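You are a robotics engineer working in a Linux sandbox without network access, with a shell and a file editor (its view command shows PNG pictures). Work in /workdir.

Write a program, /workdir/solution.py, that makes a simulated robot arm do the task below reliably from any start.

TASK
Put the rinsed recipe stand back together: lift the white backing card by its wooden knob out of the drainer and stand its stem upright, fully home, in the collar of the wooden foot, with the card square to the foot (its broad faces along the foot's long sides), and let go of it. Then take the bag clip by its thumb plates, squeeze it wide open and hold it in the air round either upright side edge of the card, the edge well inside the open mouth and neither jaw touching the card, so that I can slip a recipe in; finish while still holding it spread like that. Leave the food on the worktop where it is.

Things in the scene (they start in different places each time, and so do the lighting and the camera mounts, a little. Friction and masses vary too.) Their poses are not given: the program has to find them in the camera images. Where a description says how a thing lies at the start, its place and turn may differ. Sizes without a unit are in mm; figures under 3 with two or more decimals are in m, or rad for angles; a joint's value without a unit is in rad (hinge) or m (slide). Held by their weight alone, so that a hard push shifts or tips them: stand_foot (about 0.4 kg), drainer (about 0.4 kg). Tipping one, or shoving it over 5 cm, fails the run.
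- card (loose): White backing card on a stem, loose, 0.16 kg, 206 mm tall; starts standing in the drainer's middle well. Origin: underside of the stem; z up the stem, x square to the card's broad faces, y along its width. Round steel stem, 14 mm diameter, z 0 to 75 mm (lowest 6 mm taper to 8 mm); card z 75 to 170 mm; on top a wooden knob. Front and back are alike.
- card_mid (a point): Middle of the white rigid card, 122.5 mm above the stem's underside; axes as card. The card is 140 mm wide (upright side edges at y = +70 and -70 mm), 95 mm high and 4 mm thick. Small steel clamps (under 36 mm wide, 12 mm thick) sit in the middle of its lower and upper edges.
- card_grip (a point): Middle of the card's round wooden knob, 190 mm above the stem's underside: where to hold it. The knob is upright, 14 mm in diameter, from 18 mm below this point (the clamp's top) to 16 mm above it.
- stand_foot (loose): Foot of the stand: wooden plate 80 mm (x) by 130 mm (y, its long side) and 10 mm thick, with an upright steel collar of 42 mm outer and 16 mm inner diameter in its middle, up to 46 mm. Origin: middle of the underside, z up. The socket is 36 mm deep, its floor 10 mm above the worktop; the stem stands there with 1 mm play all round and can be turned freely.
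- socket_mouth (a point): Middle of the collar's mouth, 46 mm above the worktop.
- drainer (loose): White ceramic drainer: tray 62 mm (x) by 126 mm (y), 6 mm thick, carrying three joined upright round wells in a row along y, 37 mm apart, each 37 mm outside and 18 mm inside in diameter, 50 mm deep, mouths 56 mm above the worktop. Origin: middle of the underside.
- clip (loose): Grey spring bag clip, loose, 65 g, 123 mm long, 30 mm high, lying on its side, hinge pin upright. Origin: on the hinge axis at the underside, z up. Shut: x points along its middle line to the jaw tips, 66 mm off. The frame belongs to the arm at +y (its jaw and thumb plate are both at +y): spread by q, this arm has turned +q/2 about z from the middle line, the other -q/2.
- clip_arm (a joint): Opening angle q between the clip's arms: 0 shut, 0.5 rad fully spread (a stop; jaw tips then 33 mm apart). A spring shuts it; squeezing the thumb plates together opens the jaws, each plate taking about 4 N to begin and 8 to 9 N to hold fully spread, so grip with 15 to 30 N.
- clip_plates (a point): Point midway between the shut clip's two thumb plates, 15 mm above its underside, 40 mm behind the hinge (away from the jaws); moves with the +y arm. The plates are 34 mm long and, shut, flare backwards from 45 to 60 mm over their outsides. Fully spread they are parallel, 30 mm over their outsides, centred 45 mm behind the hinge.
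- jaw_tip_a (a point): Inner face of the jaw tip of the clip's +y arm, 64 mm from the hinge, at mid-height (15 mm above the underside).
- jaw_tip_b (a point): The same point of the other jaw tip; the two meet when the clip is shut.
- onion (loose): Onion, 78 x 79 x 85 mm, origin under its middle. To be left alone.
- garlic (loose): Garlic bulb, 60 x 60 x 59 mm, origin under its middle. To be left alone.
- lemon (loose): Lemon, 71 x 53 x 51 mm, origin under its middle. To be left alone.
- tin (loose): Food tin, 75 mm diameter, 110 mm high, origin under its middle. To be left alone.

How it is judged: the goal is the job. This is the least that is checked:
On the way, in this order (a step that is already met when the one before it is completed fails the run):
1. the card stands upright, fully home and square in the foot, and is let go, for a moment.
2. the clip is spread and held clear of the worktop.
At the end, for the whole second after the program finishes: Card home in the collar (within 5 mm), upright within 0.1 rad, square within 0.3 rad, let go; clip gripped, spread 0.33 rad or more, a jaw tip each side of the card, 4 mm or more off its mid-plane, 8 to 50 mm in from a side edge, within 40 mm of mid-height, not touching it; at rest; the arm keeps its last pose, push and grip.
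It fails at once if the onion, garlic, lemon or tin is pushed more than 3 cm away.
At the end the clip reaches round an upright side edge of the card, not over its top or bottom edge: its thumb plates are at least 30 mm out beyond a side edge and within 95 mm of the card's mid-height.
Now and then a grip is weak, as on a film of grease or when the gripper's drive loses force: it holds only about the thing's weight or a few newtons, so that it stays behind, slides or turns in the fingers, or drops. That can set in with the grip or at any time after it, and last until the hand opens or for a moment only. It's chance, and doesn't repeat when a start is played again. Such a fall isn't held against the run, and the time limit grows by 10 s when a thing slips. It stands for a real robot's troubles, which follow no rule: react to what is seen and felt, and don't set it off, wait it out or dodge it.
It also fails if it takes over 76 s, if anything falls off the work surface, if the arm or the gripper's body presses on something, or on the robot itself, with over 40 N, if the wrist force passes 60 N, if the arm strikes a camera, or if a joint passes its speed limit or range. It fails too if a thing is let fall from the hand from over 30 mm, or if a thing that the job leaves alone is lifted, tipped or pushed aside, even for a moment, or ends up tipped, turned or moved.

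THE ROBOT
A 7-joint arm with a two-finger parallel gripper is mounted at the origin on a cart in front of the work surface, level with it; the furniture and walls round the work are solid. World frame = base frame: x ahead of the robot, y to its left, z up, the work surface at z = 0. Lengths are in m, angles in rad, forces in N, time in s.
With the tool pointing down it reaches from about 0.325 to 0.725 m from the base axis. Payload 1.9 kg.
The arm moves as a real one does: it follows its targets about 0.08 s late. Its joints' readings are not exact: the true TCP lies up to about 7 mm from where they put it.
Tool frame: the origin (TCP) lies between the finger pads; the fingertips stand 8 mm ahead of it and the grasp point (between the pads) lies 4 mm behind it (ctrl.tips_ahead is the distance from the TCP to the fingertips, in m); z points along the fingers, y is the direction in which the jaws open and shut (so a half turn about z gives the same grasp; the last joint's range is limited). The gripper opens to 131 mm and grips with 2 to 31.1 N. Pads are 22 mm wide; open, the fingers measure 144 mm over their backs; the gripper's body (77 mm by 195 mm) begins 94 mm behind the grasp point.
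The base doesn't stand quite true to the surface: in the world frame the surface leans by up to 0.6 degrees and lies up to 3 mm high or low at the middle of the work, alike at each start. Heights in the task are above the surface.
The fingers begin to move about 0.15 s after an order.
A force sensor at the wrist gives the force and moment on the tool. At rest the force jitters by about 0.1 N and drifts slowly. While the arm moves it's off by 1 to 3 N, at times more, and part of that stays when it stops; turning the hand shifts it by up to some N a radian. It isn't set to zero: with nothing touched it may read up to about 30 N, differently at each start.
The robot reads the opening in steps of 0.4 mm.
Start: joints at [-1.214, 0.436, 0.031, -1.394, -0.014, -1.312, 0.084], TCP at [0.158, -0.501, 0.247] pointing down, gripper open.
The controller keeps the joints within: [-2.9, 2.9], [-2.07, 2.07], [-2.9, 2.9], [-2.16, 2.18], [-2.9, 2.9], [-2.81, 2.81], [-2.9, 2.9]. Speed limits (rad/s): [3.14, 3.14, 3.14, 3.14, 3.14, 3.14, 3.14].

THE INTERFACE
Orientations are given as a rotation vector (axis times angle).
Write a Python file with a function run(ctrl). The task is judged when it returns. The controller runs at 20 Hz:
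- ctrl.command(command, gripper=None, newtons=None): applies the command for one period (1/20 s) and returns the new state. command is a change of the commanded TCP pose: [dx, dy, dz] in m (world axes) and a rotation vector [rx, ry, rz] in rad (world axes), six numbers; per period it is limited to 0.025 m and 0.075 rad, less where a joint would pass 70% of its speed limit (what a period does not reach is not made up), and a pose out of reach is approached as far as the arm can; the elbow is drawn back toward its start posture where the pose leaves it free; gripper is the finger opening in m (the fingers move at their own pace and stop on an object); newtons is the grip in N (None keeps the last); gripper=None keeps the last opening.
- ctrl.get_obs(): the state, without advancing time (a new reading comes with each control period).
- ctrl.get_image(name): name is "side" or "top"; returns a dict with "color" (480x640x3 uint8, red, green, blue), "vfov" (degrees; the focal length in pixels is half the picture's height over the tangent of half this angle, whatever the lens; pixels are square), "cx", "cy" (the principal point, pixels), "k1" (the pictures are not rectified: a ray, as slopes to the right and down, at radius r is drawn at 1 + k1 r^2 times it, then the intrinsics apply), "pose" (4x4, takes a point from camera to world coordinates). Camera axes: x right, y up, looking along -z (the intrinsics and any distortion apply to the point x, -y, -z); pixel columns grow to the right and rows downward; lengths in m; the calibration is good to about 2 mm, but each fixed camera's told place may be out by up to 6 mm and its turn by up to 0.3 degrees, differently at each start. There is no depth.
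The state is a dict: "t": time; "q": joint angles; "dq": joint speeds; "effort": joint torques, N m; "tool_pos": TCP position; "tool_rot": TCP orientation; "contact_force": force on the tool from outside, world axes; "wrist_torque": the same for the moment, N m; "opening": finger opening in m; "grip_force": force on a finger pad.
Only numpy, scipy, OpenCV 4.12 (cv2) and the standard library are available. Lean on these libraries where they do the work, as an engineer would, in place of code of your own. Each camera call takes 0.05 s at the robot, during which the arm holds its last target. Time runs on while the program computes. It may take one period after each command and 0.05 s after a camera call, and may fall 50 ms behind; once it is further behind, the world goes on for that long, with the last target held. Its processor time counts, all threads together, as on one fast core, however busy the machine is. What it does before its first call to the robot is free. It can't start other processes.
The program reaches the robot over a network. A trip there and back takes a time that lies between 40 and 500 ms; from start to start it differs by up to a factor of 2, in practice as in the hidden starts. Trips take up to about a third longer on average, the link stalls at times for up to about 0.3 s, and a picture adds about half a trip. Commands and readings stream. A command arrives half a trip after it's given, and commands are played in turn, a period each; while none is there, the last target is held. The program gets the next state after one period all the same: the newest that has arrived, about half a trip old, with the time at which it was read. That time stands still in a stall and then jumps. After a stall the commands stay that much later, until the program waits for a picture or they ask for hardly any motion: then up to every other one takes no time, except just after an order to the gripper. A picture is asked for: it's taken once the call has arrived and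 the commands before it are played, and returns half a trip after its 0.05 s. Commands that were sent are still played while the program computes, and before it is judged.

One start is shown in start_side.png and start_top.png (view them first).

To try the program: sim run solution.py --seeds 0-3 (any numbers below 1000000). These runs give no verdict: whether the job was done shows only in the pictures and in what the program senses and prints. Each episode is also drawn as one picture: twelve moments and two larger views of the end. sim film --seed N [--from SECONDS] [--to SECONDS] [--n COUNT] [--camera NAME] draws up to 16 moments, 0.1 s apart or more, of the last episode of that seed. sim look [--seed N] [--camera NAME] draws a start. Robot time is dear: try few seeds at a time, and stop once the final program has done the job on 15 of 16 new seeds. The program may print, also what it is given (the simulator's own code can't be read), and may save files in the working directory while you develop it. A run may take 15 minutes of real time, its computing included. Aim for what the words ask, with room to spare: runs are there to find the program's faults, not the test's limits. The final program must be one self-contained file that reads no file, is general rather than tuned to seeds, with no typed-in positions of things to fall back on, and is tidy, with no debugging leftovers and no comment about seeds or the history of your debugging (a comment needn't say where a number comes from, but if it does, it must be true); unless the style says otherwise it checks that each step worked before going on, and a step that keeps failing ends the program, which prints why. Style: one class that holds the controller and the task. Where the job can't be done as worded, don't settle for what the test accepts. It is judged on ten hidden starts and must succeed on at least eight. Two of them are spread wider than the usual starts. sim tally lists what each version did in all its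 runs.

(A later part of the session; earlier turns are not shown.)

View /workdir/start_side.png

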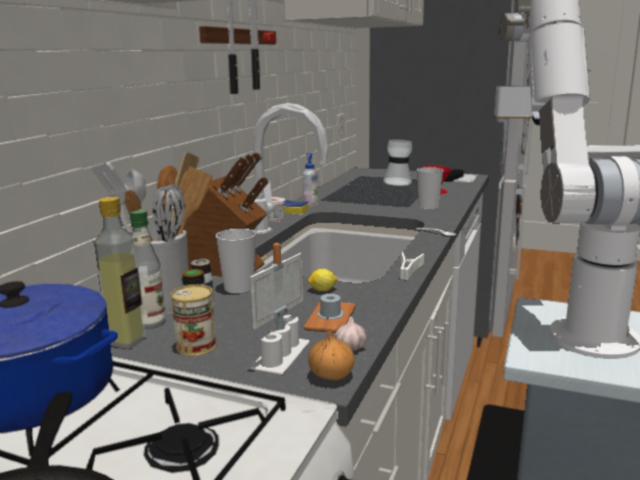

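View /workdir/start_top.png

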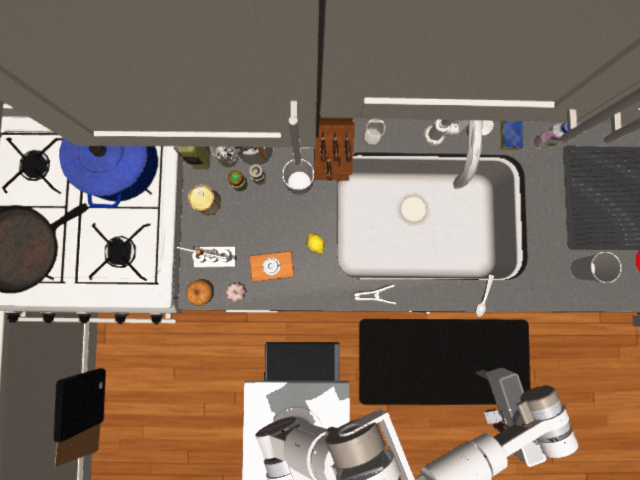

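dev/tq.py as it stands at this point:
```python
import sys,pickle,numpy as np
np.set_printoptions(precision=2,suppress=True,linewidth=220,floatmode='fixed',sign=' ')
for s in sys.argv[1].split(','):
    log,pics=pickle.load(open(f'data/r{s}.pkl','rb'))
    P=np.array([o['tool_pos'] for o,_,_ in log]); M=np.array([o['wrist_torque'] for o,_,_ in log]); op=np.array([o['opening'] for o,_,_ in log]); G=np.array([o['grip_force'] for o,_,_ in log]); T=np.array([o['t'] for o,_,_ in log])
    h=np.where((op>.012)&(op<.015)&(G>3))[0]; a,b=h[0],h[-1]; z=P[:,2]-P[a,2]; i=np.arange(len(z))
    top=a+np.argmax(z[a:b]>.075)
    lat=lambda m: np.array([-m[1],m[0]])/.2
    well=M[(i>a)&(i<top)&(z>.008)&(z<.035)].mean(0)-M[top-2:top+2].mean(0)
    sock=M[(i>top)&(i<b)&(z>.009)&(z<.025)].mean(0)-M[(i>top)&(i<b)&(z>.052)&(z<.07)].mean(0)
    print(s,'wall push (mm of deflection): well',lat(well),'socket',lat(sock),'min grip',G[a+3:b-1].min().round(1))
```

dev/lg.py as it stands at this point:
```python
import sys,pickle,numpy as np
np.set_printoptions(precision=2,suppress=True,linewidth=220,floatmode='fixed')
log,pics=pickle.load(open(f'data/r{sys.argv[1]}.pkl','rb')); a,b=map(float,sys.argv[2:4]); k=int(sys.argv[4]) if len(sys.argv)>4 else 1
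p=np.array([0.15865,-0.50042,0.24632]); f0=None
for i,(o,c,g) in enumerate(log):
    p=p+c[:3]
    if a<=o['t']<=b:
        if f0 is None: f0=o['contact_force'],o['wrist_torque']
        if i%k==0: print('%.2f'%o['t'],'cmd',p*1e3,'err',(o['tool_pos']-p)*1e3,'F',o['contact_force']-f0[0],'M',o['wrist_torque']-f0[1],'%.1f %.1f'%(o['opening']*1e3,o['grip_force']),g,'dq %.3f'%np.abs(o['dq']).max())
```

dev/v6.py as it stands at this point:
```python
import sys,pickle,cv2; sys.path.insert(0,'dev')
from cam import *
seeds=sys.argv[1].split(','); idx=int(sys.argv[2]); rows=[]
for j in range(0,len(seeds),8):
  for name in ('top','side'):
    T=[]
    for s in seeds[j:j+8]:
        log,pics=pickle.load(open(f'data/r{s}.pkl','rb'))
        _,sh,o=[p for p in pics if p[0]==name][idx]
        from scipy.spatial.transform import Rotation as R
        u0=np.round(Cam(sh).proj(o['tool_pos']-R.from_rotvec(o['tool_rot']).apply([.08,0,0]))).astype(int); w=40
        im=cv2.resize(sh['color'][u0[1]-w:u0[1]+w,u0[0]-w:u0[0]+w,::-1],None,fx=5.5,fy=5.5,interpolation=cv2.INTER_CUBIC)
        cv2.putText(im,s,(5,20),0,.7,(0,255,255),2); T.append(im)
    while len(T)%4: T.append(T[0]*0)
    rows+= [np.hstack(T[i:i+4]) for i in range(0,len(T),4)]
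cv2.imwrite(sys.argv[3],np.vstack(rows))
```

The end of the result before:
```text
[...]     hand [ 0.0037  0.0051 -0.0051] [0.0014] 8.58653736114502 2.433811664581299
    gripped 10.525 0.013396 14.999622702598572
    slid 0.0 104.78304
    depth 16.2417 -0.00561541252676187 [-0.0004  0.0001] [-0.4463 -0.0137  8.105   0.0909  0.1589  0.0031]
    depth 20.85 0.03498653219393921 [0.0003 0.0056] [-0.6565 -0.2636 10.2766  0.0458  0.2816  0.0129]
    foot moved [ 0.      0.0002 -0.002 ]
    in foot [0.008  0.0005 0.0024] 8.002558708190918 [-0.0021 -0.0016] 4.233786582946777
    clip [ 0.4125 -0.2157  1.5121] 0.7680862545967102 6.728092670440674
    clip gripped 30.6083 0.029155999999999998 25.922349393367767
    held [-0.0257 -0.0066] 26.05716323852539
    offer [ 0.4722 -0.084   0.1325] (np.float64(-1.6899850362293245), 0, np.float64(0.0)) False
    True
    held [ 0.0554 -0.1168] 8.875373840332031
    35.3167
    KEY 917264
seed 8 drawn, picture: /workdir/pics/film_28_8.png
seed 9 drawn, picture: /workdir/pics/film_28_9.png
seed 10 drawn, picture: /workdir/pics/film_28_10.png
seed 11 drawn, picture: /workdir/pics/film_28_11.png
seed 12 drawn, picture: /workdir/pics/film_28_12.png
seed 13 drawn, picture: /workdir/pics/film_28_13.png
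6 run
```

```bash
cd /workdir; python3 dev/tq.py 8,9,10,11,12,13;  python3 dev/lg.py 13 10.2 14.4 2 | cut -c1-170;echo; python3 dev/lg.py 8 8.0 13 2 | cut -c1-170; python3 dev/v6.py 8,9,10,11,12,13 -1 z1.png
```

View /workdir/z1.png

```text
8 wall push (mm of deflection): well [ 0.42 -0.01] socket [-0.20 -0.02] min grip 15.0
9 wall push (mm of deflection): well [ 0.07 -0.10] socket [ 0.80 -0.29] min grip 15.0
10 wall push (mm of deflection): well [ 0.10  0.11] socket [ 0.74  0.26] min grip 15.0
11 wall push (mm of deflection): well [ 0.04  0.04] socket [ 0.81  0.12] min grip 15.0
12 wall push (mm of deflection): well [-0.04 -0.03] socket [ 0.14 -0.11] min grip 15.0
13 wall push (mm of deflection): well [-0.10 -0.04] socket [-0.37 -0.07] min grip 15.0
10.28 cmd [579.63 225.19 195.06] err [-1.17 -0.37  0.16] F [-0.23 -0.50 -0.36] M [-0.01  0.02 -0.00] 29.6 0.0 None dq 0.064
10.38 cmd [579.63 225.19 195.06] err [-1.15 -0.37  0.18] F [-0.54 -0.41  0.30] M [-0.02  0.01  0.01] 13.4 15.0 None dq 0.059
10.47 cmd [579.63 225.19 195.06] err [-1.13 -0.39  0.18] F [-0.29 -0.65  0.33] M [-0.02 -0.00  0.01] 13.4 15.0 None dq 0.056
10.57 cmd [579.67 225.23 195.50] err [-1.16 -0.43 -0.26] F [-0.19 -0.57 -0.01] M [-0.02 -0.00  0.02] 13.4 15.0 None dq 0.054
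10.68 cmd [579.84 225.43 197.62] err [-1.34 -0.61 -2.38] F [-0.16 -0.77  0.30] M [-0.01  0.01  0.01] 13.4 15.0 None dq 0.054
10.78 cmd [579.87 225.47 199.00] err [-1.37 -0.65 -3.76] F [-0.20 -0.79  0.05] M [-0.02 -0.01  0.00] 13.4 15.0 None dq 0.049
10.88 cmd [579.87 225.47 205.44] err [ -1.48  -0.53 -10.11] F [-0.13 -0.52 -1.72] M [-0.00 -0.00  0.02] 13.4 15.0 None dq 0.070
10.97 cmd [579.87 225.47 213.48] err [ -1.52  -0.22 -16.59] F [-0.44 -0.09 -1.97] M [-0.02  0.01  0.00] 13.4 15.0 None dq 0.067
11.07 cmd [579.87 225.47 217.06] err [ -1.40  -0.22 -18.00] F [-0.83  0.11 -2.35] M [ 0.01 -0.01  0.01] 13.4 15.0 None dq 0.115
11.18 cmd [579.87 225.47 217.06] err [ -1.87  -0.53 -12.55] F [ 0.12 -1.06 -2.80] M [-0.00  0.02  0.02] 13.4 15.0 None dq 0.190
11.28 cmd [579.87 225.47 217.06] err [-0.63 -0.26 -2.94] F [-0.01 -0.02 -0.85] M [ 0.02 -0.03 -0.01] 13.4 15.0 None dq 0.140
11.70 cmd [579.87 225.47 218.13] err [-1.19 -0.38 -0.66] F [-0.63 -0.74 -2.26] M [ 0.01 -0.00  0.00] 13.4 15.0 None dq 0.005
11.80 cmd [579.87 225.47 226.20] err [-1.20 -0.41 -8.82] F [-0.89 -0.83 -2.17] M [0.00 0.00 0.00] 13.4 15.0 None dq 0.026
11.90 cmd [579.87 225.47 239.79] err [ -1.63  -0.54 -20.84] F [-0.18 -0.55 -2.93] M [-0.00  0.01  0.00] 13.4 15.0 None dq 0.154
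11.99 cmd [579.87 225.47 254.57] err [ -1.78  -0.58 -28.55] F [ 0.58 -0.76 -3.76] M [0.02 0.00 0.01] 13.4 15.0 None dq 0.296
12.10 cmd [579.87 225.47 265.85] err [ -0.83  -1.13 -23.54] F [-0.31 -0.60 -2.31] M [-0.00 -0.02  0.00] 13.4 15.0 None dq 0.377
12.20 cmd [579.87 225.47 270.06] err [ -0.61  -0.71 -13.00] F [-0.39  0.17 -1.39] M [0.00 0.00 0.01] 13.4 15.0 None dq 0.303
12.29 cmd [578.52 223.02 270.06] err [ 0.80  1.90 -3.78] F [-0.58 -0.35 -1.29] M [ 0.01 -0.01  0.01] 13.4 15.0 None dq 0.212
12.40 cmd [574.56 215.82 270.06] err [4.58 9.14 0.22] F [-0.25 -0.01 -1.19] M [ 0.01 -0.02 -0.01] 13.4 15.0 None dq 0.069
12.50 cmd [568.21 204.29 270.06] err [ 8.19 19.28 -0.79] F [ 0.51  0.38 -1.97] M [ 0.09 -0.00  0.01] 13.4 15.0 None dq 0.255
12.59 cmd [559.83 189.09 270.06] err [12.76 27.68 -0.67] F [-0.10  0.22 -2.58] M [ 0.06 -0.04  0.03] 13.4 15.0 None dq 0.432
12.71 cmd [549.93 171.11 270.06] err [15.40 31.21  0.01] F [-0.07  0.32 -1.81] M [ 0.02 -0.03  0.03] 13.4 15.0 None dq 0.656
12.80 cmd [539.07 151.39 270.06] err [18.38 36.75  0.35] F [ 0.27  1.43 -2.05] M [ 0.02 -0.03  0.07] 13.4 15.0 None dq 0.797
12.90 cmd [527.89 131.08 270.06] err [19.74 38.58  0.87] F [ 0.02  0.08 -2.39] M [-0.01 -0.03  0.08] 13.4 15.0 None dq 0.914
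13.00 cmd [517.03 111.37 270.06] err [19.78 38.32  1.33] F [ 0.78 -0.10 -2.02] M [-0.01 -0.03  0.13] 13.4 15.0 None dq 0.984
13.11 cmd [507.13  93.39 270.06] err [17.66 34.10  1.75] F [-0.30 -1.70 -1.14] M [-0.04 -0.05  0.17] 13.4 15.0 None dq 1.003
13.20 cmd [498.76  78.19 270.06] err [16.18 31.20  2.05] F [-0.77 -1.03 -1.43] M [-0.05 -0.04  0.20] 13.4 15.0 None dq 0.958
13.30 cmd [492.40  66.65 270.06] err [12.75 24.80  2.29] F [-0.41  0.04 -1.59] M [-0.06 -0.05  0.23] 13.4 15.0 None dq 0.854
13.40 cmd [488.44  59.45 270.06] err [ 8.48 16.95  2.47] F [-0.48 -1.30 -2.08] M [-0.09 -0.04  0.26] 13.4 15.0 None dq 0.697
13.49 cmd [487.09  57.00 270.06] err [4.07 8.88 2.58] F [-0.94 -0.48 -1.98] M [-0.08 -0.05  0.29] 13.4 15.0 None dq 0.509
13.51 cmd [487.09  57.00 270.06] err [3.23 7.36 2.58] F [-1.30 -1.56 -2.01] M [-0.09 -0.06  0.29] 13.4 15.0 None dq 0.468
13.51 cmd [487.09  57.00 270.06] err [3.23 7.36 2.58] F [-1.30 -1.56 -2.01] M [-0.09 -0.06  0.29] 13.4 15.0 None dq 0.468
13.80 cmd [487.09  57.00 270.06] err [-1.10  0.14  1.75] F [-0.29  0.19 -1.91] M [-0.00 -0.09  0.29] 13.4 15.0 None dq 0.006
13.90 cmd [487.09  57.00 270.06] err [-1.24 -0.65  0.97] F [-0.10 -0.28 -2.19] M [-0.05 -0.09  0.30] 13.4 15.0 None dq 0.043
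14.00 cmd [487.09  57.00 270.06] err [-1.58 -0.57  0.21] F [-0.39 -0.21 -2.08] M [-0.02 -0.07  0.28] 13.4 15.0 None dq 0.040
14.11 cmd [487.09  57.00 270.06] err [-1.37 -0.53  0.14] F [-0.19 -0.23 -1.79] M [-0.03 -0.09  0.30] 13.4 15.0 None dq 0.044
14.20 cmd [487.09  57.00 267.06] err [-1.26 -0.46  3.14] F [-0.38 -0.22 -2.10] M [-0.03 -0.09  0.29] 13.4 15.0 None dq 0.039
14.30 cmd [487.09  57.00 264.06] err [-1.20 -0.39  6.13] F [-0.46 -0.44 -2.15] M [-0.03 -0.09  0.30] 13.4 15.0 None dq 0.038
14.40 cmd [487.09  57.00 261.06] err [-1.14 -0.38  9.14] F [-0.40 -0.35 -1.97] M [-0.04 -0.08  0.29] 13.4 15.0 None dq 0.036

8.09 cmd [539.31  71.56 195.02] err [-1.01 -0.37  0.21] F [ 0.05 -0.11  0.48] M [ 0.01  0.01 -0.01] 13.4 15.0 None dq 0.021
8.19 cmd [539.31  71.56 195.02] err [-1.00 -0.37  0.21] F [-0.17 -0.27  0.45] M [-0.00  0.02 -0.01] 13.4 15.0 None dq 0.019
8.29 cmd [539.32  71.60 195.46] err [-1.00 -0.40 -0.23] F [-0.19 -0.15  0.52] M [-0.00  0.02  0.00] 13.4 15.0 None dq 0.022
8.39 cmd [539.37  71.81 197.58] err [-1.11 -0.62 -2.35] F [-0.06 -0.19  0.20] M [ 0.01  0.00 -0.00] 13.4 15.0 None dq 0.017
8.49 cmd [539.38  71.85 198.96] err [-1.62 -0.56 -3.42] F [ 0.15  0.63 -1.98] M [-0.00 -0.06  0.00] 13.4 15.0 None dq 0.056
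8.59 cmd [539.38  71.85 205.41] err [-1.34 -0.22 -8.15] F [-0.08  0.09 -1.68] M [ 0.01  0.01 -0.00] 13.4 15.0 None dq 0.039
8.69 cmd [539.38  71.85 213.45] err [ -1.65  -0.31 -14.35] F [ 0.86  0.20 -2.53] M [-0.02 -0.10 -0.00] 13.4 15.0 None dq 0.132
8.79 cmd [539.38  71.85 217.02] err [-1.43 -0.40 -9.99] F [ 0.11  0.73 -1.66] M [-0.00 -0.01 -0.01] 13.4 15.0 None dq 0.212
8.89 cmd [539.38  71.85 217.02] err [-0.76 -0.41 -1.69] F [ 0.81  0.75 -1.61] M [-0.01  0.02  0.01] 13.4 15.0 None dq 0.108
8.99 cmd [539.38  71.85 217.02] err [-0.77 -0.37  0.74] F [ 0.75  0.24 -1.29] M [ 0.01  0.02 -0.01] 13.4 15.0 None dq 0.018
9.28 cmd [539.38  71.85 218.10] err [-1.10 -0.46 -0.62] F [ 0.28  0.43 -1.95] M [-0.02 -0.06  0.00] 13.4 15.0 None dq 0.005
9.38 cmd [539.38  71.85 226.17] err [-1.11 -0.43 -8.62] F [ 0.41  0.27 -1.87] M [-0.02 -0.07 -0.01] 13.4 15.0 None dq 0.024
9.47 cmd [539.38  71.85 239.75] err [ -1.40  -0.45 -20.07] F [ 0.03  1.20 -3.56] M [-0.03 -0.19  0.01] 13.4 15.0 None dq 0.170
9.55 cmd [539.38  71.85 254.53] err [ -1.50  -0.68 -28.17] F [-0.36  1.10 -2.95] M [-0.03 -0.20  0.01] 13.4 15.0 None dq 0.302
9.68 cmd [539.38  71.85 265.82] err [ -0.97  -0.28 -21.77] F [-0.29 -0.58 -0.88] M [-0.02 -0.03 -0.01] 13.4 15.0 None dq 0.277
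9.78 cmd [539.38  71.85 270.02] err [ -1.66  -0.06 -14.50] F [ 0.13  0.32 -1.38] M [-0.00  0.05 -0.01] 13.4 15.0 None dq 0.324
9.88 cmd [539.56  74.97 270.02] err [-1.09 -3.09 -3.10] F [ 0.48  0.55 -0.73] M [ 0.01  0.01 -0.01] 13.4 15.0 None dq 0.183
9.97 cmd [540.10  84.09 270.02] err [ -1.62 -12.25   0.60] F [-0.18  0.33 -1.51] M [-0.02  0.02  0.00] 13.4 15.0 None dq 0.036
10.07 cmd [540.95  98.55 270.02] err [ -2.86 -24.79   0.29] F [-0.97 -0.52 -1.70] M [-0.10  0.05  0.01] 13.4 15.0 None dq 0.079
10.18 cmd [542.06 117.26 270.02] err [ -2.99 -33.21   0.61] F [-0.55  0.18 -1.11] M [-0.04  0.01 -0.00] 13.4 15.0 None dq 0.168
10.28 cmd [543.33 138.84 270.02] err [ -3.48 -39.02   0.29] F [ 0.47  1.34 -0.81] M [-0.05  0.03 -0.01] 13.4 15.0 None dq 0.219
10.38 cmd [544.67 161.69 270.02] err [ -3.62 -42.52   0.22] F [ 0.81  0.56 -1.91] M [-0.01  0.03 -0.01] 13.4 15.0 None dq 0.256
10.47 cmd [546.00 184.12 270.02] err [ -3.71 -42.75   0.09] F [-0.01  0.79 -2.48] M [ 0.01  0.04 -0.00] 13.4 15.0 None dq 0.273
10.57 cmd [547.19 204.46 270.02] err [ -3.61 -40.09  -0.05] F [-0.34 -0.25 -1.79] M [ 0.02  0.04 -0.01] 13.4 15.0 None dq 0.269
10.68 cmd [548.18 221.20 270.02] err [ -3.35 -34.53  -0.19] F [ 0.09  1.52 -1.02] M [ 0.05  0.05 -0.02] 13.4 15.0 None dq 0.283
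10.78 cmd [548.88 233.10 270.02] err [ -2.92 -26.47  -0.34] F [ 0.74  0.69 -2.39] M [ 0.06  0.05 -0.00] 13.4 15.0 None dq 0.279
10.88 cmd [549.25 239.28 270.02] err [ -2.36 -16.50  -0.43] F [ 0.70  1.42 -2.43] M [ 0.08  0.06 -0.01] 13.4 15.0 None dq 0.230
10.97 cmd [549.29 240.06 270.02] err [-1.78 -6.84 -0.46] F [-0.99  0.96 -1.81] M [ 0.10  0.05 -0.00] 13.4 15.0 None dq 0.162
11.02 cmd [549.29 240.06 270.02] err [-1.55 -3.15 -0.43] F [ 0.62  1.48 -1.78] M [ 0.10  0.05 -0.01] 13.4 15.0 None dq 0.115
11.02 cmd [549.29 240.06 270.02] err [-1.55 -3.15 -0.43] F [ 0.62  1.48 -1.78] M [ 0.10  0.05 -0.01] 13.4 15.0 None dq 0.115
11.28 cmd [549.29 240.06 270.02] err [-0.72 -1.34  0.39] F [ 0.32  0.64 -1.81] M [ 0.02  0.05 -0.01] 13.4 15.0 None dq 0.006
11.38 cmd [549.29 240.06 270.02] err [-1.04 -0.96  0.21] F [ 0.35  0.10 -1.97] M [ 0.05  0.07 -0.01] 13.4 15.0 None dq 0.027
11.47 cmd [549.29 240.06 270.02] err [-1.00 -0.79  0.45] F [ 0.04  0.33 -2.19] M [ 0.03  0.06 -0.01] 13.4 15.0 None dq 0.039
11.57 cmd [549.29 240.06 270.02] err [-1.07 -0.70  0.32] F [ 0.28  0.25 -1.77] M [ 0.02  0.07 -0.01] 13.4 15.0 None dq 0.035
11.68 cmd [549.29 240.06 268.52] err [-1.15 -0.50  1.73] F [ 0.39 -0.05 -2.04] M [ 0.03  0.07 -0.01] 13.4 15.0 None dq 0.033
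11.78 cmd [549.29 240.06 265.52] err [-1.16 -0.46  4.72] F [ 0.35  0.16 -1.83] M [ 0.03  0.06 -0.01] 13.4 15.0 None dq 0.031
11.88 cmd [549.29 240.06 262.52] err [-1.17 -0.42  7.69] F [ 0.42  0.24 -1.86] M [ 0.04  0.07 -0.01] 13.4 15.0 None dq 0.032
11.97 cmd [549.29 240.06 261.02] err [-0.99 -0.35  8.92] F [ 0.18  0.06 -1.45] M [ 0.02  0.09 -0.01] 13.4 15.0 None dq 0.069
12.07 cmd [549.29 240.06 259.52] err [-0.72 -0.26  7.78] F [ 0.07  0.06 -2.12] M [ 0.04  0.05 -0.01] 13.4 15.0 None dq 0.074
12.17 cmd [549.29 240.06 256.52] err [-1.09 -0.31  7.36] F [-0.27  0.38 -1.39] M [ 0.03  0.05 -0.01] 13.4 15.0 None dq 0.082
12.28 cmd [549.29 240.06 253.52] err [-1.26 -0.39  7.58] F [ 0.22  0.14 -1.35] M [ 0.04  0.08 -0.01] 13.4 15.0 None dq 0.033
12.38 cmd [549.29 240.06 250.52] err [-1.05 -0.36  9.39] F [ 0.48  0.04 -1.01] M [ 0.05  0.06 -0.00] 13.4 15.0 None dq 0.029
12.47 cmd [549.29 240.06 249.02] err [-0.89 -0.31  9.22] F [ 0.77  0.28 -0.80] M [ 0.04  0.05 -0.02] 13.4 15.0 None dq 0.074
12.57 cmd [549.29 240.06 247.52] err [-1.15 -0.36  7.37] F [ 0.47  0.23 -1.98] M [ 0.04  0.06 -0.02] 13.4 15.0 None dq 0.077
12.68 cmd [549.29 240.06 244.52] err [-1.17 -0.37  7.06] F [ 0.01  0.23 -1.44] M [ 0.05  0.04 -0.01] 13.4 15.0 None dq 0.065
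12.78 cmd [549.29 240.06 241.52] err [-1.18 -0.39  8.36] F [ 0.60  0.53 -1.91] M [ 0.04  0.05 -0.01] 13.4 15.0 None dq 0.052
12.88 cmd [549.29 240.06 240.02] err [-1.01 -0.36  8.64] F [ 0.24  0.22 -1.67] M [ 0.03  0.05 -0.00] 13.4 15.0 None dq 0.065
12.97 cmd [549.29 240.06 238.52] err [-1.04 -0.34  7.31] F [ 0.76 -0.13 -1.95] M [ 0.04  0.07 -0.02] 13.4 15.0 None dq 0.073
```

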